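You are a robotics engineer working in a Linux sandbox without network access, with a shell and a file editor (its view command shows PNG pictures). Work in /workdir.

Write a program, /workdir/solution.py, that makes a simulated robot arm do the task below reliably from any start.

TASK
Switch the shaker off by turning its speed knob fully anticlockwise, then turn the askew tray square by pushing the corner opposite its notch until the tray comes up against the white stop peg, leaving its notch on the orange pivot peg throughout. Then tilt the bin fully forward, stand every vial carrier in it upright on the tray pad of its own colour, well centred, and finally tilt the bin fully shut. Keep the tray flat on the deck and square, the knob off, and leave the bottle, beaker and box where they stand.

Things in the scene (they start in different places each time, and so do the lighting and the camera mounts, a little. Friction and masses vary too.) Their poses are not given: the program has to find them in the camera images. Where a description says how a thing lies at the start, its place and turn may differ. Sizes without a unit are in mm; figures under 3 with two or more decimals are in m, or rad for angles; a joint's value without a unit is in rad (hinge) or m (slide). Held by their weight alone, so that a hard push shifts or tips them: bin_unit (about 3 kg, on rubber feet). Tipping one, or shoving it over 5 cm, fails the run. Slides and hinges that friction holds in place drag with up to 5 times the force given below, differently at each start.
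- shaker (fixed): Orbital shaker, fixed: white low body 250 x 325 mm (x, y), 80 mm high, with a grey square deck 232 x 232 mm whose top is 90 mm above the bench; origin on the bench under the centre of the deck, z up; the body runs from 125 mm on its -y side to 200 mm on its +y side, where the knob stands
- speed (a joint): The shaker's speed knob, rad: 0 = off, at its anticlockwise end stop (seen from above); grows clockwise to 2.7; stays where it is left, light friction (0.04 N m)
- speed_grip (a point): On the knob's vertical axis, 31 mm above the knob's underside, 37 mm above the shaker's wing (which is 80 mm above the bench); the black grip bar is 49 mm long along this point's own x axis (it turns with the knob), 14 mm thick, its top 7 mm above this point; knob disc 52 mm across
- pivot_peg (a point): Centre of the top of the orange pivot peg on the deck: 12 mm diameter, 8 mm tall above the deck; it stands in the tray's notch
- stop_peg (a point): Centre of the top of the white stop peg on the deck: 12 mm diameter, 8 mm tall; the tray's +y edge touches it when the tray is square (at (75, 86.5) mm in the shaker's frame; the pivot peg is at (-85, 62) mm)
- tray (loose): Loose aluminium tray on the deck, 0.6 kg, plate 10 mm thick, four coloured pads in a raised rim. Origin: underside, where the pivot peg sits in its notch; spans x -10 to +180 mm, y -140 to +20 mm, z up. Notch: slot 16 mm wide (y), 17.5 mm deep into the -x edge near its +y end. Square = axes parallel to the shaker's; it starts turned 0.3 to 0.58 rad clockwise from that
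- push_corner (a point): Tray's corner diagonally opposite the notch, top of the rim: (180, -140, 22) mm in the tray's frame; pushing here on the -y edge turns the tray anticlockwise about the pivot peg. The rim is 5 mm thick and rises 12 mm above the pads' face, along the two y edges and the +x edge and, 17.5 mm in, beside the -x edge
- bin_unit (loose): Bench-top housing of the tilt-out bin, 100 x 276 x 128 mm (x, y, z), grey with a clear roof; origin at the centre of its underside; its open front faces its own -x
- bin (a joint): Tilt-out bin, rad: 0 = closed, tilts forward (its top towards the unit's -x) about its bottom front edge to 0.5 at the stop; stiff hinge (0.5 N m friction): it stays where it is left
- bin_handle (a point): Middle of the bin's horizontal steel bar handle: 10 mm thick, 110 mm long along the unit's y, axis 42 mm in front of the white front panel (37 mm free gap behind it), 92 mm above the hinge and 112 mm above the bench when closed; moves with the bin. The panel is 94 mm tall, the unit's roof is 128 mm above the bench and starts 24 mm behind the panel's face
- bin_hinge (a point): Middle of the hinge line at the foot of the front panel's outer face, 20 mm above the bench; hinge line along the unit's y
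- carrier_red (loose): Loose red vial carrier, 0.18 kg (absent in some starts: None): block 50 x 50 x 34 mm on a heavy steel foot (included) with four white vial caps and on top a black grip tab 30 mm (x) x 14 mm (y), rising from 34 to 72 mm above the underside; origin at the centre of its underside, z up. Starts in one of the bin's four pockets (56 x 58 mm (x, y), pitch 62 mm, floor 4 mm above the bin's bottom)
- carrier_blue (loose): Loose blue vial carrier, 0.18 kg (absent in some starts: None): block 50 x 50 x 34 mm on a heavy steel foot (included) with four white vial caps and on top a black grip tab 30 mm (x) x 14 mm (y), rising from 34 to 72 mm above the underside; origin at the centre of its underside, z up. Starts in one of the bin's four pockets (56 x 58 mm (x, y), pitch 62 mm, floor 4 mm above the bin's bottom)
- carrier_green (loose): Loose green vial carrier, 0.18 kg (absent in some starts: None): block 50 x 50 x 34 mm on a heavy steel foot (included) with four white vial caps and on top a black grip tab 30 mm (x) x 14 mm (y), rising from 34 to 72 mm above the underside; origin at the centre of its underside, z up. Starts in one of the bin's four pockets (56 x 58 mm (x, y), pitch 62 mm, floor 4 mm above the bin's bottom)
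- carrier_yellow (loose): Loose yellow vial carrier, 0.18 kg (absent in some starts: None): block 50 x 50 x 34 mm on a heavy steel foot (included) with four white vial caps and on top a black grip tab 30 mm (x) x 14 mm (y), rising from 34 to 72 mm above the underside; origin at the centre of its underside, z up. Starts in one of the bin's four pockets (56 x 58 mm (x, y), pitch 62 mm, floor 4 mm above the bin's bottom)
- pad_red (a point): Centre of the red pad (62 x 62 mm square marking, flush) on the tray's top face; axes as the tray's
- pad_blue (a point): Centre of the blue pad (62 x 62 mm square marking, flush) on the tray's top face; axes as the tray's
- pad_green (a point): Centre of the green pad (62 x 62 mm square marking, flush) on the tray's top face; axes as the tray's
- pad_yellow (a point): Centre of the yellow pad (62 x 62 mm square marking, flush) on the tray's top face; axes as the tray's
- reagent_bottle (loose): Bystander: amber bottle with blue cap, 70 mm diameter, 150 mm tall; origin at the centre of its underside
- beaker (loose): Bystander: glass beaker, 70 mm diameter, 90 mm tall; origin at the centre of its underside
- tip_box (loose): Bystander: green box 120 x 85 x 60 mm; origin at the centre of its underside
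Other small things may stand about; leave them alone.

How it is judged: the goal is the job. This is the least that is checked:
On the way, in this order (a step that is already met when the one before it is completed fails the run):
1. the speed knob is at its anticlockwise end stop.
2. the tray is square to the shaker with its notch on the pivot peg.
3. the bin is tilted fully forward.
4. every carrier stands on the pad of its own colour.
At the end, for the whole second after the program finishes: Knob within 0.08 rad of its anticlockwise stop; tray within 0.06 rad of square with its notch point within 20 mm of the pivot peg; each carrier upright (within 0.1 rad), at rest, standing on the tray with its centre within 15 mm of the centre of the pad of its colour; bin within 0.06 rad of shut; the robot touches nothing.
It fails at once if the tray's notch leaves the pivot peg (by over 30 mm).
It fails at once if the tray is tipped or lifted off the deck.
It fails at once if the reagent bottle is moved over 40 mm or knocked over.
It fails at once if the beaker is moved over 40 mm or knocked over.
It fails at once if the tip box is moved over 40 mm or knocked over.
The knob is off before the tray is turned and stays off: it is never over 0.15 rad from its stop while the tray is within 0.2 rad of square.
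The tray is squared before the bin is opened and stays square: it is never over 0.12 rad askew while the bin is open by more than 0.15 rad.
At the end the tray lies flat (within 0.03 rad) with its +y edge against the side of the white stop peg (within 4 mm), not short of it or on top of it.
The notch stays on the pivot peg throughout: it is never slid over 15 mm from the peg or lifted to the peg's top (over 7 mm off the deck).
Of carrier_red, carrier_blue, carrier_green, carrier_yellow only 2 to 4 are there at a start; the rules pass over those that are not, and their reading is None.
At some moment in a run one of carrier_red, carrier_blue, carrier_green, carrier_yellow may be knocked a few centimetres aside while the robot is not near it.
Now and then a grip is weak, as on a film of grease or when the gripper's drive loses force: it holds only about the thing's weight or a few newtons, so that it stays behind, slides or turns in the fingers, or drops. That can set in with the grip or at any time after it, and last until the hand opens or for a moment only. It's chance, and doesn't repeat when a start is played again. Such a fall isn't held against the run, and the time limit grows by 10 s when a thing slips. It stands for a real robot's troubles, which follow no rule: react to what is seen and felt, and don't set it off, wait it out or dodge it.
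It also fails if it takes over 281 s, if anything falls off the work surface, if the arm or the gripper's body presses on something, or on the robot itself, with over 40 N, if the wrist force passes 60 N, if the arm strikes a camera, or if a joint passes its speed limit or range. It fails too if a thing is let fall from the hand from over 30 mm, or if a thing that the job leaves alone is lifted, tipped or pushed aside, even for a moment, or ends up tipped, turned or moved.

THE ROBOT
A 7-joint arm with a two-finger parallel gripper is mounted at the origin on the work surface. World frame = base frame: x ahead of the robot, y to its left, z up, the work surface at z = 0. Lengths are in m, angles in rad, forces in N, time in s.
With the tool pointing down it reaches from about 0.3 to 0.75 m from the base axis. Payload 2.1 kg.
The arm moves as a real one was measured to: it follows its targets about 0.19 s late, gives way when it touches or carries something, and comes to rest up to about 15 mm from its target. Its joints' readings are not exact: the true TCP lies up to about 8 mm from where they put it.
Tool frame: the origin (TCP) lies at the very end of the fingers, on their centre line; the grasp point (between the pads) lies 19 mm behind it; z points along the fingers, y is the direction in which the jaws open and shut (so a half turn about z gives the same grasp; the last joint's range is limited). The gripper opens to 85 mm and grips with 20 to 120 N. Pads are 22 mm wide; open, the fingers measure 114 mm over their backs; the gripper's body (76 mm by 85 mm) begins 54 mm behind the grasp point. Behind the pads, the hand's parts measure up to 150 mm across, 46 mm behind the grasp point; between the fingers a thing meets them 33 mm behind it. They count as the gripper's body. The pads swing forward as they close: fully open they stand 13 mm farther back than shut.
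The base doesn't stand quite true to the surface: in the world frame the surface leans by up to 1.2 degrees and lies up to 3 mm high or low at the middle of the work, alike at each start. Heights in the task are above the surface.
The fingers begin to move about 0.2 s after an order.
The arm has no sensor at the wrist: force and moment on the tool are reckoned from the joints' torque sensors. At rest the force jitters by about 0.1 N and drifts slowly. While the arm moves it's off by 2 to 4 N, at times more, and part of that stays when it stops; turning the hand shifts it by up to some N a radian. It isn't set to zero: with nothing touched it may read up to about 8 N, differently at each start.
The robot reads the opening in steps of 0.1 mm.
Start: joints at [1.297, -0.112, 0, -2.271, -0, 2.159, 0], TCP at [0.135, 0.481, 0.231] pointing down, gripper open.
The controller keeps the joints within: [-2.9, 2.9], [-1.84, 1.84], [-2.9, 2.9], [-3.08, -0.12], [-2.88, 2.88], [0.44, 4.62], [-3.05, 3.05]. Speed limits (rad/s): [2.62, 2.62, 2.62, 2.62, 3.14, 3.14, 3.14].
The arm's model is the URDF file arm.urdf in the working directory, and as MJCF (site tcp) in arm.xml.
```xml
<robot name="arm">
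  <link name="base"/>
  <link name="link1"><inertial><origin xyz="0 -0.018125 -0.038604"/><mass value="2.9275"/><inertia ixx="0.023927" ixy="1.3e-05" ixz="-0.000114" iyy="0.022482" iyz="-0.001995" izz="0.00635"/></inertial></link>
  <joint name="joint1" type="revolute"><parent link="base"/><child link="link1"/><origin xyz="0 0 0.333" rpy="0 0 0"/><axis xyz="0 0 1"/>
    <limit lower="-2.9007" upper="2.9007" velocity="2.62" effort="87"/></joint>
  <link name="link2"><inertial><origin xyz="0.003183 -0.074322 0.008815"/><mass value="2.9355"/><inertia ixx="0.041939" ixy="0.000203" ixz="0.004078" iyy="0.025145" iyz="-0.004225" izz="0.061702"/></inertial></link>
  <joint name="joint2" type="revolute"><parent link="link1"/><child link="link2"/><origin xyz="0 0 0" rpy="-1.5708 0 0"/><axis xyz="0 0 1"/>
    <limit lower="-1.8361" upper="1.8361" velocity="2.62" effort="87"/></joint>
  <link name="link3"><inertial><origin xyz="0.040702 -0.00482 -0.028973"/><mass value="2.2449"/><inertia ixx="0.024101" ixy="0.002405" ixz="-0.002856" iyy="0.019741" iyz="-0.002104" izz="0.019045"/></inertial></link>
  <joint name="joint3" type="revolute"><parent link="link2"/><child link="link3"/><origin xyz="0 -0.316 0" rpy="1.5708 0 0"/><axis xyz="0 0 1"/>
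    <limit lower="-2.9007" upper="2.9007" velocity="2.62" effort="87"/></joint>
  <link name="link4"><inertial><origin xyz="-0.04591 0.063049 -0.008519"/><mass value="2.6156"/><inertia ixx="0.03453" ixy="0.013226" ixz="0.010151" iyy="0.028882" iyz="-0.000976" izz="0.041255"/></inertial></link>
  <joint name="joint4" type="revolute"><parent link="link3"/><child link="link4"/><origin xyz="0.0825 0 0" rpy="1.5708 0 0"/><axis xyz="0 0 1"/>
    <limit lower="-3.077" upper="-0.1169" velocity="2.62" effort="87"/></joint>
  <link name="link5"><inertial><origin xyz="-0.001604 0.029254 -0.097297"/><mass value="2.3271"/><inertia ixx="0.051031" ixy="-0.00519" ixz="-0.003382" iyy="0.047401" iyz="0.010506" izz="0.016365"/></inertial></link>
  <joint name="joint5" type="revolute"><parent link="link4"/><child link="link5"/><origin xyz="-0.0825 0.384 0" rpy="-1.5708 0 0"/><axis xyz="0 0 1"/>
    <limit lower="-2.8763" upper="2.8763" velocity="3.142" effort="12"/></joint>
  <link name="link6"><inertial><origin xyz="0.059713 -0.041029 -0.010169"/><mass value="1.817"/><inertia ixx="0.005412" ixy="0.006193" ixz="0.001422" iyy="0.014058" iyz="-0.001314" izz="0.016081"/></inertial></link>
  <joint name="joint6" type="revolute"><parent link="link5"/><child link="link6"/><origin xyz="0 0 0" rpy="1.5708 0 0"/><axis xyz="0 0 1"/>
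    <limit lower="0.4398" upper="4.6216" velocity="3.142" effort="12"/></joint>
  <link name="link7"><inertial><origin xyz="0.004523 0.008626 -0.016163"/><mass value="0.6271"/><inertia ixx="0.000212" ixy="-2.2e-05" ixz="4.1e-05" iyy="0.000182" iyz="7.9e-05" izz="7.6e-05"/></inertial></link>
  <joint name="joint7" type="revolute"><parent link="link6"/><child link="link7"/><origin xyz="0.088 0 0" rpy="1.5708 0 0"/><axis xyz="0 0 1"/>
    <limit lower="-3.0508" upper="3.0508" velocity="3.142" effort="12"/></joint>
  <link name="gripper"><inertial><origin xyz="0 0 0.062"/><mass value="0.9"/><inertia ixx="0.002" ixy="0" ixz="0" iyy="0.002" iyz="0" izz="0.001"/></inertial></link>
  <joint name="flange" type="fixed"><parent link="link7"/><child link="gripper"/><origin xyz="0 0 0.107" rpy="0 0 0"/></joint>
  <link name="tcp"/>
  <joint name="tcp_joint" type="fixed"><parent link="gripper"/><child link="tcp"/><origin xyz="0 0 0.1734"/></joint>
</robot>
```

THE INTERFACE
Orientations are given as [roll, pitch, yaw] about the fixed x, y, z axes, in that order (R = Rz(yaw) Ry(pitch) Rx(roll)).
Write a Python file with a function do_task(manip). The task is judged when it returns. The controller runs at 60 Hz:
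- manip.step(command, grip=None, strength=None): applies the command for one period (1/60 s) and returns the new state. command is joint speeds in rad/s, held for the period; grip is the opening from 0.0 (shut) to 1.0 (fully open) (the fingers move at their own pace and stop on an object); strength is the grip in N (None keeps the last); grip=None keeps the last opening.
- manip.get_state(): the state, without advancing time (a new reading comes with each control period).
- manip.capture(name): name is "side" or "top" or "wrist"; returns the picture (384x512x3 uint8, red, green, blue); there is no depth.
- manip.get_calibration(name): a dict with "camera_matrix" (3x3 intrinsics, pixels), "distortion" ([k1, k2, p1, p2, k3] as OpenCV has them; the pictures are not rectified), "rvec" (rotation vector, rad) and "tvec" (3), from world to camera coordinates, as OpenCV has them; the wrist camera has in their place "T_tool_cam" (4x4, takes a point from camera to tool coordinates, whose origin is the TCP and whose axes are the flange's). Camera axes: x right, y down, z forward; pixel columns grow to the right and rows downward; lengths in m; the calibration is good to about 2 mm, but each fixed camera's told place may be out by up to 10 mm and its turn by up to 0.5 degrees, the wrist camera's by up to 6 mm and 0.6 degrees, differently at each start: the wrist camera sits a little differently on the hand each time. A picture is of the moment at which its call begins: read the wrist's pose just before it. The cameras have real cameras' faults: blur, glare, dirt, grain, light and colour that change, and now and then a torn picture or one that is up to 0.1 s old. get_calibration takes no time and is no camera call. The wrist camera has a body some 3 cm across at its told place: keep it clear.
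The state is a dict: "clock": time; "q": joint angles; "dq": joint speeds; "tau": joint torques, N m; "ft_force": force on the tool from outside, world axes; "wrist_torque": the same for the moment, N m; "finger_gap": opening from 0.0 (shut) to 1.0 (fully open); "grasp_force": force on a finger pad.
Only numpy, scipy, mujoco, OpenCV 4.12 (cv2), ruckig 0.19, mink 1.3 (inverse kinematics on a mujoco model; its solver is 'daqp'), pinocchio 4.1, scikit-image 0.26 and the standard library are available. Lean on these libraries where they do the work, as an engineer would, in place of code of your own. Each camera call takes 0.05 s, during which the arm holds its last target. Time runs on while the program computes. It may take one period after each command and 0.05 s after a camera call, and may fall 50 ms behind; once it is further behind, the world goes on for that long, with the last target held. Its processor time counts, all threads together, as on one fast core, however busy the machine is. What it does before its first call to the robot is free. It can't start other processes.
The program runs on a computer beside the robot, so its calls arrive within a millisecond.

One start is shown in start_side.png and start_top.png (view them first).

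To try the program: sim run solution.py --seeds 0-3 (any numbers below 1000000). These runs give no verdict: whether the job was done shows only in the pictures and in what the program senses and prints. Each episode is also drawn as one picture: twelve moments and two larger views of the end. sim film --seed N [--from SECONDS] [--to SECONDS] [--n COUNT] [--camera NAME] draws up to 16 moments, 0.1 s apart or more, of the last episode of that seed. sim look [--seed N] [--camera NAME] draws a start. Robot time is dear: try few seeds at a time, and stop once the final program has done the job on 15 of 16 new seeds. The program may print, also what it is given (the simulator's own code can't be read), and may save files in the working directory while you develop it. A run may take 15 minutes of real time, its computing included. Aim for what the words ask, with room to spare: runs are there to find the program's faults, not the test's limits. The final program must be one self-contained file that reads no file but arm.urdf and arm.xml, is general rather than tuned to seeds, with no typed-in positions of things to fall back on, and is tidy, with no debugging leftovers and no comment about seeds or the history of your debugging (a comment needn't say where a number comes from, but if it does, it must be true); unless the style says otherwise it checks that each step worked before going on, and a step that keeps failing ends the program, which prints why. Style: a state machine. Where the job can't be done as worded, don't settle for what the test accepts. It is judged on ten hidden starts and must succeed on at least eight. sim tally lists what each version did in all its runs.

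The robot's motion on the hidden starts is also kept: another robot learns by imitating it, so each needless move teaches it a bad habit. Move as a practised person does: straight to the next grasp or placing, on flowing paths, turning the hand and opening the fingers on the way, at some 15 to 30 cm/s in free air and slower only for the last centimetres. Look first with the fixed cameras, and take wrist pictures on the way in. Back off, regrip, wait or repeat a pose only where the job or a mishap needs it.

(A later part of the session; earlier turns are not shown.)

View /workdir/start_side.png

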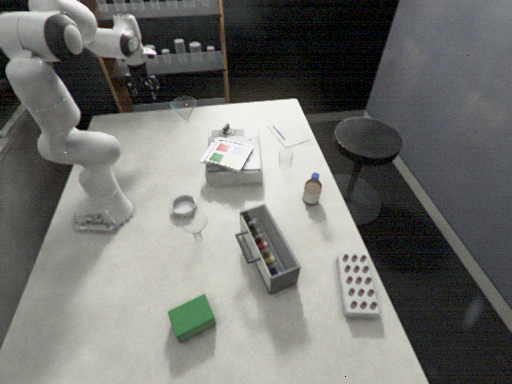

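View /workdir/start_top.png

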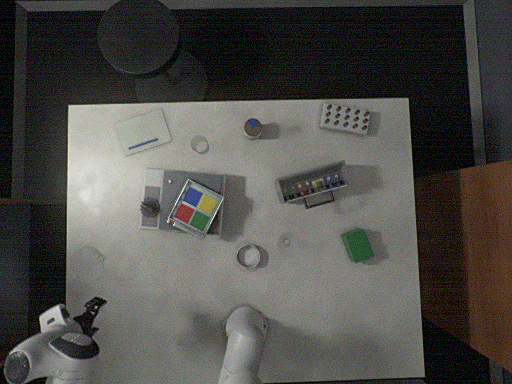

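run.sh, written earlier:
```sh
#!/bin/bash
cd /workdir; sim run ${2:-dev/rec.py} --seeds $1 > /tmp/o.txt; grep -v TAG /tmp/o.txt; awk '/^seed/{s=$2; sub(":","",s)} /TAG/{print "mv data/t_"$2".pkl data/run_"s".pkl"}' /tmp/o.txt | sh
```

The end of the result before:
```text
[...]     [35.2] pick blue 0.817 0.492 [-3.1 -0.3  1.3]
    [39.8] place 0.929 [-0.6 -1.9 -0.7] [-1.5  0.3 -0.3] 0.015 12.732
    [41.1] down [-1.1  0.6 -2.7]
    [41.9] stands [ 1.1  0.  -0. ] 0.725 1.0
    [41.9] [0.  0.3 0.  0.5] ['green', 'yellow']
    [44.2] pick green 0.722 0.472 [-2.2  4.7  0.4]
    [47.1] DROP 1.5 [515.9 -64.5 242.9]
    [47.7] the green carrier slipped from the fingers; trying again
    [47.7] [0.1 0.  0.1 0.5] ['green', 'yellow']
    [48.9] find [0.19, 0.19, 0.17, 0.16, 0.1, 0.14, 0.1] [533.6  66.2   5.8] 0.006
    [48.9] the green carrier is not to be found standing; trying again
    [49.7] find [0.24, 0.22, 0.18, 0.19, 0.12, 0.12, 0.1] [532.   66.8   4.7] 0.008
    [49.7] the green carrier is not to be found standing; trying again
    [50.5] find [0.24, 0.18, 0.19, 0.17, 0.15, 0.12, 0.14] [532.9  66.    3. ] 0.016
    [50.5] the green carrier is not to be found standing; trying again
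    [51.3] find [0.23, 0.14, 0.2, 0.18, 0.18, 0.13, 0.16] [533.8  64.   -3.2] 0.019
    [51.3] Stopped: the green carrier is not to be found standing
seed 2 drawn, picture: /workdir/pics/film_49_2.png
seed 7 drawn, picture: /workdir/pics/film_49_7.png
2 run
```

```bash
cd /workdir && python -c "
import sys; sys.path.insert(0,'dev')
from show import *
d=load(7); o=[show(p,None,k=1.25) for p in d['pics'][-4::3]]
d=load(2); o+=[shown(d,i,k=1.25) for i,p in enumerate(d['pics']) if 46.5<p.t<47.1][:1]
grid(o,3)
"; python dev/lg.py 2 44.3 46.4 6;python dev/lg.py 2 64.5 68 8
```

View /tmp/a.png

```text
44.31 [ 572.3 -247.9  127.4] y0.25 v209 lag [-3.9  1.4  2. ] F [-1.  -2.1 -6.9] tz-0.09 push0.0 gap12.6 gf60 pick_from_bin/take/run/step
44.41 [ 562.3 -250.1  145.2] y0.25 v202 lag [-2.3  1.5 -0.2] F [-1.2 -1.6 -6.7] tz-0.09 push0.0 gap12.6 gf60 pick_from_bin/take/run/step
44.51 [ 552.4 -252.6  161.5] y0.25 v180 lag [-0.6  1.9 -1.3] F [-1.  -2.5 -6.1] tz-0.06 push0.0 gap12.6 gf60 pick_from_bin/take/run/step
44.66 [ 541.6 -254.7  178.5] y0.25 v 81 lag [ 1.6  2.2 -1.6] F [-1.4 -1.2 -5.6] tz-0.06 push0.0 gap12.6 gf60 carry/run/step
44.76 [ 539.8 -251.1  183.1] y0.25 v 85 lag [1.  1.5 0.9] F [-1.9 -2.9 -6.8] tz-0.11 push0.0 gap12.6 gf60 carry/run/step
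44.86 [ 540.2 -240.3  190.2] y0.24 v181 lag [-1.3 -0.4  3.9] F [-1.9 -2.7 -7.7] tz-0.16 push0.0 gap12.6 gf60 carry/run/step
44.96 [ 539.4 -222.7  204.7] y0.23 v271 lag [-3.5 -2.1  3.7] F [-1.  -3.9 -7.5] tz-0.12 push0.0 gap12.6 gf60 carry/run/step
45.06 [ 535.5 -199.3  222.9] y0.21 v319 lag [-3.8 -3.   0.4] F [-0.6 -2.9 -6.8] tz-0.08 push0.0 gap12.6 gf60 carry/run/step
45.16 [ 529.3 -172.4  238.4] y0.19 v309 lag [-2.3 -3.4 -3.1] F [-0.6 -2.2 -5.9] tz-0.06 push0.0 gap12.6 gf60 carry/run/step
45.26 [ 522.6 -145.4  246. ] y0.16 v270 lag [-0.3 -3.  -4.5] F [-1.6 -2.3 -5. ] tz-0.10 push0.0 gap12.6 gf60 carry/run/step
45.36 [ 516.6 -119.7  245. ] y0.14 v264 lag [ 1.1 -1.3 -2.4] F [-1.3 -2.  -5.3] tz-0.08 push0.0 gap12.6 gf60 carry/run/step
45.46 [511.6 -93.8 241.2] y0.12 v267 lag [1.6 0.6 1.5] F [-1.3 -2.6 -6. ] tz-0.07 push0.0 gap15.9 gf0 carry/run/step
45.56 [507.8 -66.6 240.3] y0.09 v281 lag [0.8 1.2 3. ] F [-0.8 -2.8 -5.4] tz-0.06 push0.0 gap17.0 gf0 carry/run/step
45.66 [503.6 -38.5 241.7] y0.07 v288 lag [0.2 0.7 1.8] F [-0.8 -2.9 -5. ] tz-0.07 push0.0 gap17.0 gf0 carry/run/step
45.76 [498.5 -10.3 243.8] y0.05 v283 lag [ 0.3 -0.  -0.2] F [-0.4 -2.4 -4.9] tz-0.03 push0.0 gap15.6 gf0 carry/run/step
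45.88 [492.2  20.3 245.2] y0.03 v254 lag [ 1.2  1.1 -1.8] F [-1.6 -1.5 -4.6] tz-0.12 push0.0 gap0.4 gf0 find/run/step
45.98 [487.9  44.1 245. ] y0.00 v215 lag [ 1.6  2.5 -1.9] F [-1.1 -1.4 -4.8] tz-0.08 push0.0 gap0.0 gf0 find/run/step
46.08 [487.2  59.6 244.1] y-0.02 v 94 lag [ 1.6  1.8 -1.1] F [-0.9 -1.6 -4.9] tz-0.06 push0.0 gap5.9 gf0 find/run/step
46.17 [491.   62.9 243. ] y-0.03 v 62 lag [ 2.4  1.5 -0.3] F [-1.9 -0.5 -4.7] tz-0.13 push0.0 gap20.7 gf0 find/run/step
46.27 [500.7  55.5 242.2] y-0.05 v187 lag [ 3.9 -0.7  0.1] F [-1.9 -0.3 -5.3] tz-0.12 push0.0 gap29.9 gf0 find/run/step
46.38 [515.1  41.  241.8] y-0.07 v212 lag [ 3.6 -0.  -0. ] F [-2.  -0.4 -4.6] tz-0.13 push0.0 gap30.0 gf0 find/run/step
64.50 [ 488.6 -112.8  169.3] y0.24 v 75 lag [ 0.8  0.6 -3.3] F [-0.3 -2.4 -3.8] tz-0.02 push0.0 gap34.0 gf0 n/tilt_bin/close_in/run/step
64.63 [ 492.9 -113.1  152.1] y0.24 v191 lag [-0.3  1.8 -3.7] F [-1.1 -1.4 -3. ] tz-0.08 push0.0 gap34.0 gf0 n/tilt_bin/close_in/run/step
64.77 [ 497.2 -110.7  124.1] y0.24 v211 lag [-0.   0.7  1.4] F [-1.4 -2.4 -3.3] tz-0.12 push0.0 gap34.0 gf0 n/tilt_bin/close_in/run/step
64.90 [ 500.1 -108.5  103.6] y0.24 v 94 lag [ 0.4 -0.9  5.8] F [-0.8 -1.7 -5.4] tz-0.07 push0.0 gap34.0 gf0 n/tilt_bin/close_in/run/step
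65.03 [ 501.9 -108.4   96.2] y0.24 v 39 lag [ 0.8 -0.7  3.1] F [-0.9 -2.  -4.6] tz-0.06 push0.0 gap34.0 gf0 n/tilt_bin/close_in/run/step
65.17 [ 504.4 -108.6   90.3] y0.24 v 61 lag [ 0.6  0.  -1.6] F [-0.9 -1.2 -4.2] tz-0.06 push0.0 gap34.0 gf0 n/tilt_bin/close_in/run/step
65.30 [ 506.6 -107.9   81.9] y0.24 v 58 lag [ 0.2 -0.  -2.2] F [-1.7 -0.9 -4.9] tz-0.13 push0.0 gap34.0 gf0 bin/tilt_bin/grasp/wait/step
65.43 [ 506.9 -107.    78.3] y0.24 v  3 lag [ 0.2 -0.9 -0.2] F [-2.2 -1.2 -4.4] tz-0.17 push0.0 gap34.0 gf0 bin/tilt_bin/grasp/wait/step
65.57 [ 507.1 -107.1   78.4] y0.24 v  2 lag [-0.  -0.9 -0.4] F [-2.4 -2.3 -4.1] tz-0.19 push0.0 gap23.2 gf0 bin/tilt_bin/grasp/wait/step
65.70 [ 507.1 -106.7   78.8] y0.25 v 10 lag [ 0.1 -1.4 -0.5] F [-5.2 -1.9 -2. ] tz-0.04 push0.0 gap5.9 gf118 bin/tilt_bin/grasp/wait/step
65.83 [ 507.1 -106.7   78.8] y0.25 v  0 lag [ 0.1 -1.3 -0.7] F [-4.2 -1.4 -4.3] tz0.03 push11.7 gap5.9 gf118 shut_bin/tilt_bin/swing/step
65.97 [ 506.9 -106.4   78.6] y0.25 v  4 lag [ 0.7 -0.8  0.3] F [-6.9 -3.7  0.5] tz-0.12 push11.7 gap5.9 gf119 shut_bin/tilt_bin/swing/step
66.10 [ 506.1 -107.    78.5] y0.25 v  5 lag [4.3 1.1 3.7] F [-10.4  -3.4   4.4] tz0.03 push11.7 gap5.9 gf120 shut_bin/tilt_bin/swing/step
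66.23 [ 508.5 -106.7   81.1] y0.25 v 40 lag [6.1 1.8 4.6] F [-11.4  -3.3   5.3] tz-0.01 push11.7 gap5.9 gf120 shut_bin/tilt_bin/swing/step
66.37 [ 512.2 -106.1   84.3] y0.25 v 36 lag [6.  2.2 4.1] F [-11.1  -4.4   5.8] tz-0.04 push11.7 gap5.9 gf120 shut_bin/tilt_bin/swing/step
66.50 [ 516.1 -105.6   87.4] y0.25 v 36 lag [5.9 2.6 3.6] F [-11.3  -5.4   6.3] tz-0.09 push11.7 gap5.9 gf120 shut_bin/tilt_bin/swing/step
66.63 [ 520.3 -105.    90.2] y0.25 v 37 lag [5.7 3.  3.1] F [-10.4  -4.5   5.8] tz-0.02 push11.7 gap5.9 gf120 shut_bin/tilt_bin/swing/step
66.77 [ 524.5 -104.3   92.7] y0.25 v 38 lag [5.4 3.3 2.6] F [-10.6  -5.1   6.1] tz-0.05 push11.7 gap5.9 gf119 shut_bin/tilt_bin/swing/step
66.90 [ 528.9 -103.6   95. ] y0.25 v 38 lag [5.3 3.7 2.3] F [-10.2  -5.3   6.3] tz-0.04 push11.7 gap5.9 gf119 shut_bin/tilt_bin/swing/step
67.03 [ 533.5 -102.9   96.9] y0.25 v 37 lag [5.  3.9 1.9] F [-9.7 -4.8  7.3] tz-0.01 push11.7 gap5.9 gf119 shut_bin/tilt_bin/swing/step
67.17 [ 537.6 -102.1   98.4] y0.25 v 16 lag [3.8 4.  1.4] F [-8.5 -5.   6.9] tz0.04 push11.7 gap5.9 gf119 shut_bin/tilt_bin/swing/step
67.30 [ 538.6 -101.9   98.7] y0.25 v 14 lag [4.4 4.2 1.5] F [-7.6 -5.5  6.8] tz0.13 push11.7 gap5.9 gf119 shut_bin/tilt_bin/swing/step
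67.43 [ 539.  -101.9   99. ] y0.25 v  4 lag [5.5 4.6 1.6] F [-9.2 -5.7  6.7] tz0.14 push11.7 gap5.9 gf119 shut_bin/tilt_bin/swing/step
67.57 [ 538.8 -102.1   99.3] y0.25 v  3 lag [7.5 5.1 1.8] F [-12.5  -6.7   7.2] tz0.02 push0.0 gap5.9 gf119 n/withdraw/release/wait/step
67.70 [ 539.3 -102.4  100.3] y0.25 v 21 lag [7.3 5.4 1. ] F [-11.4  -2.1   2.5] tz-0.32 push0.0 gap5.9 gf119 n/withdraw/release/wait/step
67.83 [ 542.9 -103.   100.7] y0.24 v 30 lag [ 0.5  3.5 -0.6] F [-3.5 -0.9 -3.1] tz-0.21 push0.0 gap21.6 gf0 n/tilt_bin/withdraw/run/step
67.97 [ 544.1 -103.   100.6] y0.24 v 16 lag [-4.5  1.6 -0.8] F [-1.6 -2.  -4.5] tz-0.14 push0.0 gap34.0 gf0 n/tilt_bin/withdraw/run/step
```

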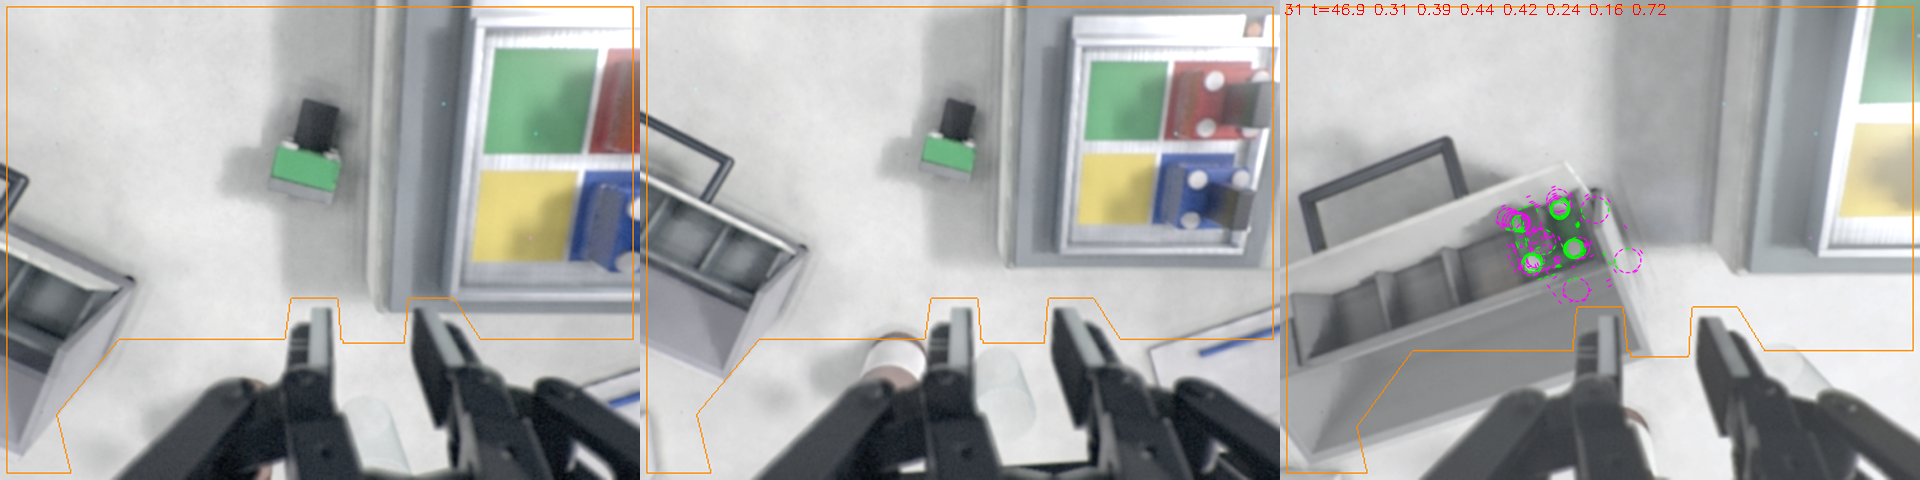

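```bash
cd /workdir && cp data/run_7.pkl data/run_toppled.pkl && cat > /tmp/e.py <<'E'
import sys; sys.path.insert(0,'/workdir/dev')
from ed import *
rep('''        if self.source is None or colour not in self.in_bin():''','''        if colour not in self.in_bin():''')
rep('''        if not self.tilt_bin(0.0, load=(4, 0, -11)):
            return self.retry(self.shut_bin, "the bin did not shut")
''','''        self.tilt_bin(0.0, load=(4, 0, -11))
''')
rep('''        if not self.tilt_bin(BIN_OPEN, load=(-3, 0, -2)):
''','''        self.tilt_bin(BIN_OPEN, load=(-3, 0, -2))
        if self.bin_angle < BIN_OPEN - 0.04:
''')
rep('''        return abs(self.bin_angle - stop) < 0.05
''','')
rep('''"""Turn the bin to an end stop; True if it got there.''','''"""Turn the bin to an end stop, and note the angle at which the hand felt it stop.''')
save()
E
python /tmp/e.py; dev/run.sh 11-15 | grep -v "stands\|down\|  \[.*\] \[.*\] \["
```

```text
seed 11: ran (44.08 s, 0.26 s of it while the program computed)
  peaks (forces smoothed over 0.04 s; joint_speed as a share of its limit): {'wrist_N': 18.25, 'joint_speed': 0.56}
  printed:
    [6.6] knob 0.025 12.836
    [7.5] speed -0.006 0.68
    [11.4] tray -0.015
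    [13.4] askew 0.009 0.999
    [17.4] bin -0.0 0.531 5.693
    [19.4] pick red 0.723 0.486 [-2.1  4.2  0.5]
    [23.7] place 0.952 [-0.5 -5.  -2.9] [-0.6  0.7 -0.8] -0.005 12.732
    [28.6] pick green 0.775 0.509 [-3.3  6.8  1.4]
    [33.1] place 0.742 [-1.3 -0.8  0.2] [-0.1  0.7 -1.8] 0.011 12.732
    [40.4] bin 0.474 -0.019 5.693
    [42.6] angle 0.004
seed 12: ran (69.43 s, 0.33 s of it while the program computed)
  peaks (forces smoothed over 0.04 s; joint_speed as a share of its limit): {'wrist_N': 17.94, 'joint_speed': 0.56}
  printed:
    [6.7] knob 0.053 12.836
    [7.6] speed -0.009 0.756
    [11.6] tray -0.013
    [14.1] askew -0.004 1.0
    [18.0] bin 0.0 0.534 5.59
    [19.9] pick red 0.78 0.508 [-2.4  4.1 -0.8]
    [25.0] place 0.9 [-2.5 -7.2 -2.7] [ 0.2  0.2 -3.2] 0.019 12.732
    [30.5] pick blue 0.852 0.517 [-5.1  1.8  1.2]
    [36.0] place 0.834 [-0.5 -1.1 -0.4] [ 0.2  0.1 -5.1] 0.032 12.629
    [40.7] pick green 0.708 0.483 [-1.7  3.7 -1.4]
    [42.6] the green carrier slipped from the fingers; trying again
    [43.3] pick green 0.771 0.484 [-1.9 -0.7 -1.4]
    [47.9] place 0.848 [-0.7  0.7 -0.4] [ 1.8  0.1 -2.5] -0.002 12.629
    [52.7] pick yellow 0.84 0.523 [-3.   1.7 -0.5]
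    [57.8] place 0.85 [-0.7 -1.6 -1.3] [-0.7  0.2 -3.1] 0.037 12.732
    [65.7] bin 0.505 0.007 5.486
    [67.9] angle -0.0
seed 13: ran (70.19 s, 0.38 s of it while the program computed)
  peaks (forces smoothed over 0.04 s; joint_speed as a share of its limit): {'wrist_N': 18.79, 'joint_speed': 0.57}
  printed:
    [6.6] knob 0.033 12.836
    [7.6] speed -0.001 0.731
    [11.6] tray -0.005
    [13.8] askew 0.015 0.992
    [17.7] bin 0.0 0.533 5.693
    [19.8] pick red 0.843 0.494 [-2.6  5.   0.9]
    [24.3] place 0.967 [-2.9 -4.  -3.4] [-0.4  0.4 -1.4] 0.011 12.732
    [28.8] pick blue 0.764 0.48 [-2.2  6.1  0.1]
    [33.2] place 0.875 [-0.3 -1.3 -0.5] [-0.4  0.6 -0.7] 0.0 12.732
    [37.9] pick green 0.831 0.499 [-3.3  4.3  1.2]
    [42.4] place 0.828 [-0.5  0.7  0.2] [-0.3  0.3 -1.9] 0.018 12.732
    [46.4] pick yellow 0.692 0.471 [-2.7  3.2 -0.6]
    [50.3] place 0.787 [-0.7 -1.1 -0.8] [1.  0.5 0.8] -0.011 12.836
    [54.4] top red [ 7.1 15.8] 0.86
    [56.5] stray red 0.77 [10.9 17.9  1.1] 0.057 0.034
    [59.0] place 0.713 [1.7 4.8 0.5] [-1.4  0.3 -2.4] 0.04 12.732
    [66.4] bin 0.475 -0.017 5.797
    [68.6] angle -0.011
seed 14: ran (73.44 s, 0.33 s of it while the program computed)
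  peaks (forces smoothed over 0.04 s; joint_speed as a share of its limit): {'wrist_N': 17.3, 'joint_speed': 0.56}
  printed:
    [5.7] knob 0.032 12.732
    [6.7] speed -0.008 0.787
    [10.2] tray -0.011
    [12.6] askew 0.007 1.0
    [16.5] bin 0.0 0.531 5.59
    [18.7] pick red 0.828 0.521 [-5.4  1.5  1.5]
    [24.0] place 0.9 [-3.2 -7.6 -1.6] [ 0.3  0.1 -4.1] 0.031 12.629
    [28.8] pick blue 0.839 0.507 [-2.7  2.8 -1. ]
    [33.8] place 0.939 [-1.1 -1.4 -1.5] [ 0.5  0.2 -3.1] 0.02 12.732
    [38.4] pick green 0.713 0.48 [-2.1  2.  -1.5]
    [42.9] place 0.801 [-0.1  0.5 -0.2] [ 1.3  0.1 -2.7] -0.004 12.732
    [47.6] pick yellow 0.837 0.53 [-3.4  4.  -0.3]
    [52.6] place 0.875 [-1.4 -1.2 -1.1] [-0.2  0.3 -2.9] 0.038 12.732
    [57.2] top blue [-0.5  3.9] 0.86
    [57.3] top yellow [-20.5  19.4] 0.88
    [59.7] stray yellow 0.829 [-16.6  21.3  -0.4] 0.068 0.048
    [62.3] place 0.75 [0.6 2.7 2.2] [-2.   0.1 -0. ] 0.05 12.836
    [69.8] bin 0.524 0.038 5.797
    [71.9] angle -0.009
seed 15: ran (52.41 s, 0.28 s of it while the program computed)
  peaks (forces smoothed over 0.04 s; joint_speed as a share of its limit): {'wrist_N': 18.89, 'joint_speed': 0.56}
  printed:
    [5.6] knob 0.026 12.732
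    [6.6] speed -0.007 0.782
    [10.2] tray -0.019
    [12.6] askew 0.005 1.0
    [16.5] bin 0.0 0.532 5.693
    [18.6] pick red 0.785 0.491 [-1.7  4.5 -0.1]
    [23.4] place 0.78 [-1.5 -8.1 -2.4] [-0.2  0.1 -0.8] -0.004 12.732
    [28.1] pick yellow 0.663 0.478 [-0.8  4.9 -0.8]
    [32.5] place 0.734 [-2.5 -1.6 -5.2] [-0.2  0.2 -2. ] -0.008 12.732
    [36.8] top yellow [ 25.4 -15. ] 0.85
    [38.9] stray yellow 0.615 [ 26.2 -13.2   4.5] -0.025 0.035
    [41.4] place 0.715 [1.6 0.9 2.5] [-2.6  0.1 -2.1] 0.031 12.732
    [45.3] top yellow [ 3.6 -2.4] 0.84
    [48.7] bin 0.468 -0.019 5.693
    [50.9] angle 0.009
seed 11 drawn, picture: /workdir/pics/film_54_11.png
seed 12 drawn, picture: /workdir/pics/film_54_12.png
seed 13 drawn, picture: /workdir/pics/film_54_13.png
seed 14 drawn, picture: /workdir/pics/film_54_14.png
seed 15 drawn, picture: /workdir/pics/film_54_15.png
5 run
```

```bash
cd /workdir && python dev/lg.py 12 40.7 44.6 5; sim tally | tail -4
```

View /workdir/pics/film_54_14.png

```text
40.74 [ 531.8 -253.1  175. ] y-0.06 v 45 lag [ 0.4 -2.8 -0.5] F [ 1.4  4.8 -0.2] tz-0.10 push0.0 gap30.0 gf0 k_from_bin/take/close_in/run
40.83 [ 532.4 -253.2  171.6] y-0.06 v 37 lag [ 0.6 -2.9 -1.3] F [ 1.8  6.2 -0.8] tz-0.11 push0.0 gap30.0 gf0 k_from_bin/take/close_in/run
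40.91 [ 533.6 -254.1  166.9] y-0.06 v 86 lag [ 0.8 -2.  -3. ] F [ 1.   7.3 -0.2] tz0.03 push0.0 gap30.0 gf0 k_from_bin/take/close_in/run
40.99 [ 535.6 -254.7  156.8] y-0.06 v164 lag [ 0.8 -0.9 -3.4] F [0.5 5.8 0.8] tz0.07 push0.0 gap30.0 gf0 k_from_bin/take/close_in/run
41.08 [ 538.5 -254.   141.3] y-0.06 v210 lag [ 0.6 -0.8 -1.3] F [1.3 5.4 0.3] tz-0.06 push0.0 gap30.0 gf0 k_from_bin/take/close_in/run
41.16 [ 541.7 -252.8  124.3] y-0.05 v198 lag [ 0.2 -1.3  2. ] F [ 1.5  5.1 -0.3] tz-0.08 push0.0 gap30.0 gf0 k_from_bin/take/close_in/run
41.24 [ 544.4 -252.1  111.1] y-0.05 v123 lag [-0.4 -1.6  4.9] F [ 1.9  4.8 -0.7] tz-0.12 push0.0 gap30.0 gf0 k_from_bin/take/close_in/run
41.33 [ 546.3 -251.9  104.3] y-0.05 v 53 lag [-0.8 -1.4  5.2] F [ 2.9  5.9 -0.6] tz-0.26 push0.0 gap30.0 gf0 k_from_bin/take/close_in/run
41.41 [ 547.5 -252.4  101.3] y-0.05 v 34 lag [-1.  -0.8  2.7] F [ 2.6  5.7 -0.2] tz-0.22 push0.0 gap30.0 gf0 k_from_bin/take/close_in/run
41.49 [ 548.4 -253.1   98. ] y-0.05 v 49 lag [-0.8 -0.1 -0.7] F [ 1.4  5.9 -0.3] tz-0.02 push0.0 gap30.0 gf0 k_from_bin/take/close_in/run
41.58 [ 549.1 -253.6   93.1] y-0.05 v 70 lag [-0.3  0.2 -2.6] F [ 0.4  5.4 -1. ] tz0.11 push0.0 gap30.0 gf0 k_from_bin/take/close_in/run
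41.66 [ 549.7 -253.7   87.3] y-0.05 v 64 lag [ 0.1  0.4 -2.4] F [ 0.7  5.8 -0.5] tz0.08 push0.0 gap30.0 gf0 k_from_bin/take/close_in/run
41.74 [ 550.  -253.6   83.4] y-0.05 v 28 lag [ 0.3  0.2 -0.8] F [ 1.4  5.4 -0.1] tz-0.04 push0.0 gap30.0 gf0 ick_from_bin/take/grasp/wait
41.83 [ 550.  -253.5   82.6] y-0.05 v  7 lag [ 0.4  0.1 -0. ] F [ 0.6  5.5 -0.3] tz0.07 push0.0 gap30.0 gf0 ick_from_bin/take/grasp/wait
41.91 [ 550.3 -253.7   82.9] y-0.05 v  4 lag [ 0.1  0.3 -0.3] F [0.5 5.3 0.2] tz0.11 push0.0 gap24.1 gf0 ick_from_bin/take/grasp/wait
41.99 [ 550.5 -253.6   83.1] y-0.05 v 16 lag [-0.1  0.2 -0.5] F [-0.2  6.2  1.4] tz0.12 push0.0 gap12.7 gf62 ick_from_bin/take/grasp/wait
42.08 [ 550.5 -253.9   83.2] y-0.05 v  1 lag [-0.2  0.4 -0.7] F [-0.7  5.8 -0.5] tz0.22 push0.0 gap12.7 gf60 pick_from_bin/take/wait
42.16 [ 550.5 -253.8   83.3] y-0.05 v  1 lag [-0.1  0.4 -0.6] F [-1.4  5.9 -0.8] tz0.31 push0.0 gap12.7 gf60 pick_from_bin/take/wait
42.24 [ 550.4 -254.2   83.4] y-0.05 v 13 lag [-0.3  0.5  0.1] F [-0.7  6.1 -1.8] tz0.34 push0.0 gap13.4 gf26 pick_from_bin/take/wait
42.33 [ 550.6 -255.4   85.7] y-0.05 v 49 lag [-1.6  1.4  1.4] F [ 0.4  6.1 -1.9] tz0.21 push0.0 gap13.7 gf13 pick_from_bin/take/wait
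42.41 [ 549.8 -255.3   92. ] y-0.05 v111 lag [-4.6  1.8  2.5] F [ 1.4  5.9 -2.3] tz0.10 push0.0 gap13.7 gf11 pick_from_bin/take/run
42.49 [ 545.9 -255.2  103.3] y-0.05 v176 lag [-6.9  2.   2.3] F [ 1.9  5.1 -2.9] tz-0.02 push0.0 gap13.7 gf6 pick_from_bin/take/run
42.59 [ 536.6 -255.1  121. ] y-0.05 v217 lag [-6.3  2.4  0.4] F [ 2.   5.  -1.8] tz-0.12 push0.0 gap1.1 gf0 pick_from_bin/approach/run
42.67 [ 527.5 -255.4  136.4] y-0.05 v203 lag [-4.1  3.1 -2.1] F [ 2.5  4.9 -1.2] tz-0.27 push0.0 gap0.0 gf0 pick_from_bin/approach/run
42.76 [ 519.9 -255.5  148.8] y-0.05 v148 lag [-1.2  3.6 -4. ] F [ 0.9  5.  -0.7] tz-0.09 push0.0 gap0.0 gf0 pick_from_bin/approach/run
42.84 [ 516.2 -255.3  158.6] y-0.05 v109 lag [ 1.3  3.3 -3.5] F [ 0.8  5.1 -1.8] tz-0.10 push0.0 gap10.8 gf0 pick_from_bin/approach/run
42.92 [ 516.5 -254.6  166.8] y-0.05 v 96 lag [ 2.7  1.9 -1.6] F [ 1.5  4.6 -2.2] tz-0.23 push0.0 gap23.2 gf0 pick_from_bin/approach/run
43.01 [ 520.6 -254.3  173.6] y-0.05 v 92 lag [2.6 0.5 0. ] F [ 1.4  4.8 -2.5] tz-0.13 push0.0 gap29.9 gf0 pick_from_bin/approach/wait
43.09 [ 525.3 -254.2  179.5] y-0.05 v 87 lag [ 1.4 -0.6  1.3] F [ 1.1  5.  -1.9] tz-0.01 push0.0 gap30.0 gf0 pick_from_bin/approach/wait
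43.17 [ 528.7 -254.7  183.4] y-0.06 v 39 lag [ 0.5 -0.9  0.6] F [ 1.6  5.4 -1.3] tz-0.04 push0.0 gap30.0 gf0 pick_from_bin/approach/wait
43.41 [ 529.5 -255.1  172.7] y-0.06 v 52 lag [ 2.6 -0.9  1.6] F [ 1.7  4.8 -0.8] tz-0.10 push0.0 gap30.0 gf0 k_from_bin/take/close_in/run
43.49 [ 530.  -255.6  169. ] y-0.06 v 40 lag [ 3.1 -0.5  1.2] F [ 2.   5.  -0.8] tz-0.18 push0.0 gap30.0 gf0 k_from_bin/take/close_in/run
43.58 [ 531.5 -256.7  164.8] y-0.06 v 78 lag [ 2.9  0.4 -0.8] F [1.5 5.1 0.1] tz-0.10 push0.0 gap30.0 gf0 k_from_bin/take/close_in/run
43.66 [ 533.9 -257.   155.8] y-0.06 v149 lag [ 2.5  0.8 -2.2] F [1.4 5.3 1.6] tz-0.10 push0.0 gap30.0 gf0 k_from_bin/take/close_in/run
43.74 [ 537.2 -255.7  141.4] y-0.06 v199 lag [ 1.9 -0.6 -1.3] F [1.3 4.9 0.5] tz-0.10 push0.0 gap30.0 gf0 k_from_bin/take/close_in/run
43.83 [ 540.9 -253.8  125.3] y-0.05 v192 lag [ 0.9 -2.8  1. ] F [ 1.6  5.2 -0.1] tz-0.10 push0.0 gap30.0 gf0 k_from_bin/take/close_in/run
43.91 [ 543.9 -253.   112.5] y-0.05 v122 lag [-0.1 -4.2  3.5] F [ 1.3  5.2 -1.8] tz0.02 push0.0 gap30.0 gf0 k_from_bin/take/close_in/run
43.99 [ 545.6 -253.8  105.4] y-0.05 v 58 lag [-0.6 -3.8  3.9] F [ 1.8  5.6 -2.1] tz-0.06 push0.0 gap30.0 gf0 k_from_bin/take/close_in/run
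44.08 [ 546.6 -255.7  102.1] y-0.05 v 46 lag [-0.5 -2.2  1.7] F [ 2.3  5.2 -1.4] tz-0.19 push0.0 gap30.0 gf0 k_from_bin/take/close_in/run
44.16 [ 547.3 -257.4   98.3] y-0.05 v 57 lag [-0.1 -0.4 -1.1] F [ 2.5  5.7 -1.2] tz-0.23 push0.0 gap30.0 gf0 k_from_bin/take/close_in/run
44.24 [ 548.1 -258.4   92.9] y-0.05 v 74 lag [ 0.3  0.6 -2.5] F [ 1.4  5.8 -1.1] tz-0.04 push0.0 gap30.0 gf0 k_from_bin/take/close_in/run
44.33 [ 549.  -258.4   87. ] y-0.05 v 66 lag [ 0.5  0.7 -2. ] F [ 1.2  5.  -0.5] tz-0.02 push0.0 gap30.0 gf0 k_from_bin/take/close_in/run
44.41 [ 549.5 -257.7   83. ] y-0.05 v 28 lag [ 0.4  0.1 -0.4] F [ 1.3  3.9 -0.6] tz-0.06 push0.0 gap30.0 gf0 ick_from_bin/take/grasp/wait
44.49 [ 549.6 -257.6   82.3] y-0.05 v  9 lag [ 0.4 -0.2  0.3] F [ 1.2  3.8 -0.6] tz-0.09 push0.0 gap30.0 gf0 ick_from_bin/take/grasp/wait
44.58 [ 550.  -257.8   82.6] y-0.05 v  3 lag [ 0.1 -0.1  0. ] F [ 1.5  4.2 -0. ] tz-0.10 push0.0 gap24.1 gf0 ick_from_bin/take/grasp/wait
version 8, dev/rec.py: 8 runs, on seeds 0-3,7-9; peak wrist force 66 N, highest fall 1 mm, largest shift of a thing to be left alone 0 mm
version 9, dev/rec.py: 9 runs, on seeds 1,7,9-15; peak wrist force 19 N, highest fall 1 mm, largest shift of a thing to be left alone 0 mm
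version 10, dev/drop.py: 2 runs, on seeds 2,7; peak wrist force 18 N, highest fall 148 mm, largest shift of a thing to be left alone 0 mm
The program as it stands hasn't run.
```

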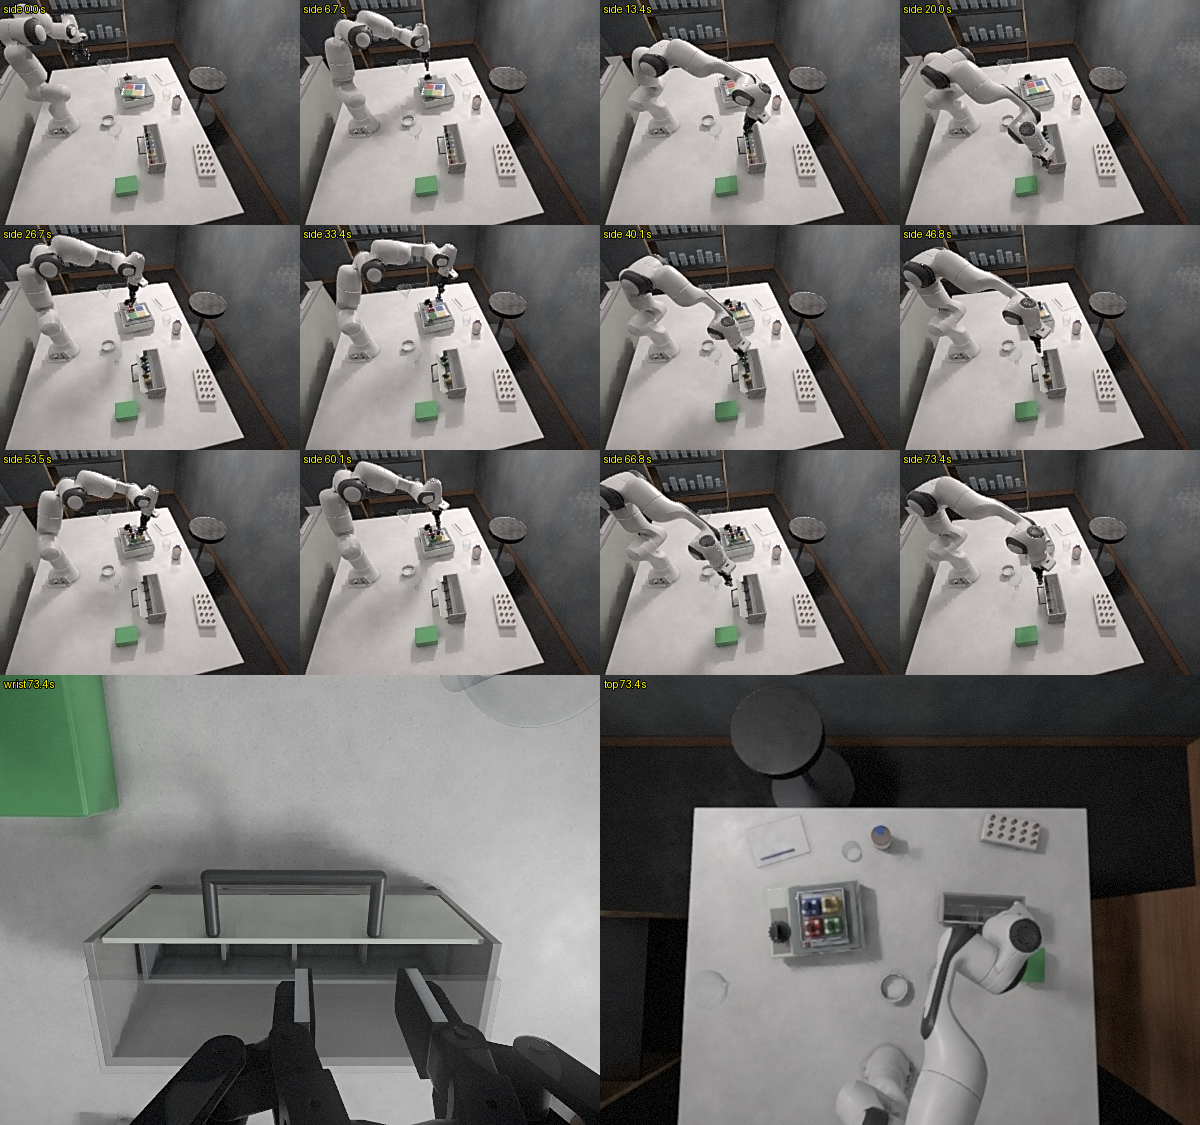

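```bash
cd /workdir && cat > /tmp/a.py <<'E'
import sys; sys.path.insert(0,'/workdir/dev')
from show import *
import matplotlib; matplotlib.use('Agg'); import matplotlib.pyplot as plt
fig,ax=plt.subplots(2,3,figsize=(18,10))
for s in (1,9,10,11,12,13,14,15):
  d=load(s); H=d['job']['hinge']
  for r,w in enumerate(('open_bin','shut_bin')):
    L=[l for l in d['log'] if w in l['where'] and 'swing' in l['where']]
    P=np.array([(np.linalg.inv(H)@l['hand']@at(z=14))[:3,3] for l in L]); a=np.arctan2(-P[:,0],P[:,2]); a-=a[0]-(0.5 if r else 0)
    M=np.array([(l['torque']-L[0]['torque']+np.cross(l['hand'][:3,3]-H[:3,3],l['force']-L[0]['force']))@H[:3,1] for l in L])
    lag=np.array([np.linalg.norm(l['lag'])*1e3 for l in L])
    pitch=np.array([np.arctan2(-(np.linalg.inv(H)@l['hand'])[0,2],(np.linalg.inv(H)@l['hand'])[2,2]) for l in L])+SLANT
    ax[r,0].plot(a,M,label=str(s)); ax[r,1].plot(a,lag); ax[r,2].plot(a,pitch-a)
ax[0,0].legend(); plt.tight_layout(); plt.savefig('/tmp/a.png')
E
python /tmp/a.py 2>&1 | tail -3
```

```text
    import matplotlib; matplotlib.use('Agg'); import matplotlib.pyplot as plt
    ^^^^^^^^^^^^^^^^^
ModuleNotFoundError: No module named 'matplotlib'
```

```bash
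cd /workdir && sed -i '/matplotlib/d;/^fig/d;/^ax\[0/d' /tmp/a.py && sed -i 's/    ax\[r,0\].*/    I=[int(abs(a-x).argmin()) for x in ((.1,.25,.4,.46,.49,.51) if r==0 else (.4,.25,.1,.05,.03,.01))]+[len(a)-1]; np.set_printoptions(precision=2); print(s,w,"end %.3f"%a[-1],"M",M[I],"lag",lag[I].round(1),"dp",(pitch-a)[I])/' /tmp/a.py && python /tmp/a.py | sort -k2,2 -s
```

```text
1 open_bin end 0.501 M [-0.15 -0.08 -0.05 -0.15 -0.04 -0.01 -0.01] lag [4.  4.4 5.1 5.2 5.7 7.5 7.5] dp [0.05 0.05 0.04 0.03 0.04 0.07 0.07]
9 open_bin end 0.525 M [-0.11  0.06  0.    0.29  0.23  0.28  0.34] lag [5.8 6.  6.3 6.8 6.8 8.8 8.7] dp [0.07 0.07 0.06 0.06 0.06 0.08 0.08]
10 open_bin end 0.528 M [-0.01  0.01  0.08  0.09  0.04  0.17  0.35] lag [5.7 6.  6.4 6.8 6.8 8.2 8.1] dp [0.07 0.07 0.06 0.06 0.06 0.08 0.08]
11 open_bin end 0.532 M [-0.15 -0.13 -0.18 -0.21 -0.22 -0.01  0.26] lag [5.4 5.8 6.2 6.7 6.6 8.1 7.9] dp [0.06 0.06 0.06 0.06 0.06 0.08 0.07]
12 open_bin end 0.523 M [ 0.22  0.27 -0.02  0.16  0.15  0.37  0.4 ] lag [6.2 6.2 6.1 6.3 6.1 7.9 7.7] dp [0.07 0.07 0.06 0.06 0.06 0.08 0.08]
13 open_bin end 0.533 M [0.06 0.36 0.42 0.35 0.46 0.71 0.79] lag [5.7 5.9 6.2 6.6 6.5 7.8 7.7] dp [0.07 0.06 0.06 0.06 0.05 0.07 0.07]
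14 open_bin end 0.518 M [-0.5  -0.45 -0.44 -0.49 -0.3   0.14  0.13] lag [5.9 5.9 6.1 6.2 6.1 7.8 7.7] dp [0.07 0.07 0.06 0.06 0.06 0.08 0.08]
15 open_bin end 0.527 M [-0.29 -0.13 -0.1  -0.19 -0.14  0.09  0.25] lag [5.3 5.7 6.1 6.6 6.6 8.  7.9] dp [0.07 0.07 0.06 0.06 0.06 0.08 0.08]
1 shut_bin end 0.009 M [0.85 0.96 1.03 1.07 0.99 1.21 1.2 ] lag [5.5 5.4 5.7 5.6 5.9 7.1 8. ] dp [-0.08 -0.07 -0.06 -0.05 -0.05 -0.08 -0.1 ]
9 shut_bin end 0.007 M [0.87 0.87 0.95 1.17 1.08 1.09 1.16] lag [7.2 6.8 6.6 6.2 6.4 6.3 8.7] dp [-0.08 -0.08 -0.07 -0.06 -0.06 -0.06 -0.1 ]
10 shut_bin end 0.013 M [0.52 0.76 0.47 0.4  0.34 0.82 0.82] lag [7.2 7.  7.  6.8 6.8 9.1 9.3] dp [-0.1  -0.09 -0.08 -0.08 -0.08 -0.12 -0.12]
11 shut_bin end 0.010 M [1.03 1.16 1.44 1.3  1.42 1.52 1.52] lag [7.  6.6 6.4 6.5 6.4 8.9 8.9] dp [-0.1  -0.09 -0.08 -0.08 -0.08 -0.12 -0.12]
12 shut_bin end 0.006 M [0.61 0.62 0.57 0.9  0.55 0.92 1.06] lag [7.4 6.5 6.  5.1 5.5 5.4 8.2] dp [-0.07 -0.07 -0.06 -0.05 -0.05 -0.05 -0.09]
13 shut_bin end 0.006 M [0.68 0.71 0.82 0.86 0.71 0.72 0.6 ] lag [7.  6.7 6.7 6.7 6.6 6.7 9.1] dp [-0.1  -0.09 -0.08 -0.07 -0.07 -0.07 -0.11]
14 shut_bin end 0.010 M [0.97 1.11 1.1  1.38 1.44 1.29 1.29] lag [7.6 6.9 6.4 6.2 5.6 8.2 8.4] dp [-0.05 -0.04 -0.04 -0.03 -0.02 -0.06 -0.07]
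15 shut_bin end 0.013 M [0.74 1.05 1.18 1.08 1.24 0.96 0.97] lag [7.1 6.7 6.1 6.4 6.3 8.8 9. ] dp [-0.11 -0.1  -0.09 -0.09 -0.09 -0.13 -0.13]
```

```bash
cd /workdir && cat > /tmp/a.py <<'E'
import sys; sys.path.insert(0,'/workdir/dev')
from show import *
np.set_printoptions(precision=1)
for r,w in enumerate(('open_bin','shut_bin')):
 for s in (1,8,9,10,11,12,13,14,15):
    d=load(s); H=d['job']['hinge']
    L=[l for l in d['log'] if w in l['where'] and 'swing' in l['where']]
    P=np.array([(np.linalg.inv(H)@l['hand']@at(z=14))[:3,3] for l in L]); a=np.arctan2(-P[:,0],P[:,2]); a-=a[0]-(0.5 if r else 0)
    sg=-1 if r else 1
    def h(x): return tilted(H,x)@POST@at(pitch=SLANT)@at(z=-14)
    T=np.array([sg*(h(x+.01)-h(x))[:3,3] for x in a]); T/=np.linalg.norm(T,axis=1)[:,None]
    lag=np.array([l['lag']@t*1e3 for l,t in zip(L,T)]); v=np.array([l['vel'][:3]@t*1e3 for l,t in zip(L,T)])
    i0=np.argmax(sg*((0 if r else .5)-a)<=.05); base=np.median(lag[i0-25:i0])
    print(s,w,' '.join('%.0f:%.1f/%.0f'%(a[i]*1e3,lag[i]-base,v[i]) for i in range(i0,len(a),3)))
E
python /tmp/a.py
```

```text
1 open_bin 452:-0.8/25 461:-1.1/5 464:-0.7/6 470:-0.3/13 480:-0.3/17 490:-0.5/17 498:-0.6/-2 498:-0.0/-2 499:0.8/-0 500:1.5/-0
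8 open_bin 451:0.1/13 460:0.1/16 470:0.0/17 479:-0.1/17 488:-0.2/15 493:-0.1/-4 493:0.8/-1 495:1.4/8 503:1.6/14 512:1.6/18 522:1.4/17
9 open_bin 452:0.1/13 462:0.1/17 471:-0.0/17 482:-0.1/16 491:-0.2/16 497:-0.3/-5 497:0.5/-2 498:1.2/2 502:1.9/10 510:2.0/15 519:1.9/16
10 open_bin 451:0.0/14 460:0.0/16 470:-0.1/16 479:-0.2/15 489:-0.3/15 494:-0.3/-2 494:0.5/-1 498:1.1/7 505:1.4/15 515:1.3/17 525:1.2/15
11 open_bin 450:-0.3/10 457:0.0/15 467:-0.1/19 477:-0.2/15 487:-0.3/15 496:-0.4/11 497:-0.0/-2 499:0.7/2 503:1.2/11 511:1.3/16 522:1.2/17 532:1.0/16
12 open_bin 451:0.1/18 461:-0.0/17 471:-0.2/16 480:-0.3/15 489:-0.3/13 497:-0.3/4 497:0.2/-4 497:1.0/3 502:1.5/11 511:1.6/19 523:1.4/20
13 open_bin 450:-0.5/5 456:-0.1/15 466:-0.2/18 476:-0.3/15 486:-0.4/14 495:-0.5/14 503:-0.6/1 503:0.0/-1 505:0.7/6 512:1.0/12 522:1.0/19 533:0.7/18
14 open_bin 451:0.1/16 461:-0.1/16 471:-0.2/15 480:-0.3/15 488:-0.3/13 496:-0.3/2 496:0.2/-6 496:1.1/1 501:1.6/11 510:1.7/19
15 open_bin 452:0.1/16 462:0.1/16 471:-0.0/16 480:-0.2/14 489:-0.2/15 492:-0.0/-3 493:0.8/2 497:1.3/11 505:1.5/14 514:1.4/17 524:1.3/17
1 shut_bin 50:-1.1/5 44:-0.8/13 36:-0.7/15 27:-0.8/15 17:-0.9/16 11:-1.0/-4 11:-0.2/-1 10:0.6/-3 10:1.4/-1 9:2.2/-1
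8 shut_bin 48:-0.0/17 39:-0.1/16 30:-0.2/15 20:-0.3/16 15:-0.3/-4 15:0.6/-1 14:1.4/-2 14:2.1/-2
9 shut_bin 49:-0.6/11 41:-0.5/16 31:-0.5/16 21:-0.7/16 12:-0.7/15 8:-0.6/-3 8:0.2/-2 7:1.0/-2 7:1.8/-2
10 shut_bin 50:-0.0/16 41:-0.1/16 31:-0.2/15 22:-0.2/14 14:-0.3/-2 14:0.4/-1 14:1.2/-1 14:2.0/-1 13:2.7/-1
11 shut_bin 50:-0.0/15 40:-0.1/16 31:-0.2/15 22:-0.3/14 13:-0.4/16 11:0.1/-2 11:0.8/-2 10:1.6/-3 10:2.4/-2
12 shut_bin 48:-1.6/12 44:-1.4/4 39:-1.0/11 31:-0.9/15 21:-1.0/16 11:-1.1/16 9:-0.8/-3 9:-0.1/-2 8:0.7/-2 7:1.5/-2
13 shut_bin 48:-0.1/16 38:-0.1/15 29:-0.2/15 20:-0.3/15 10:-0.3/15 8:-0.1/-3 7:0.7/-2 7:1.5/-2 6:2.3/-2
14 shut_bin 46:-0.8/36 31:-1.5/16 25:-1.5/5 20:-1.1/11 12:-0.9/16 11:-0.5/-1 10:0.3/-2 10:1.1/-2
15 shut_bin 49:-0.1/17 39:-0.2/15 30:-0.2/15 21:-0.3/14 15:-0.3/-4 15:0.5/-1 14:1.3/-0 13:2.0/-2 13:2.7/-1
```

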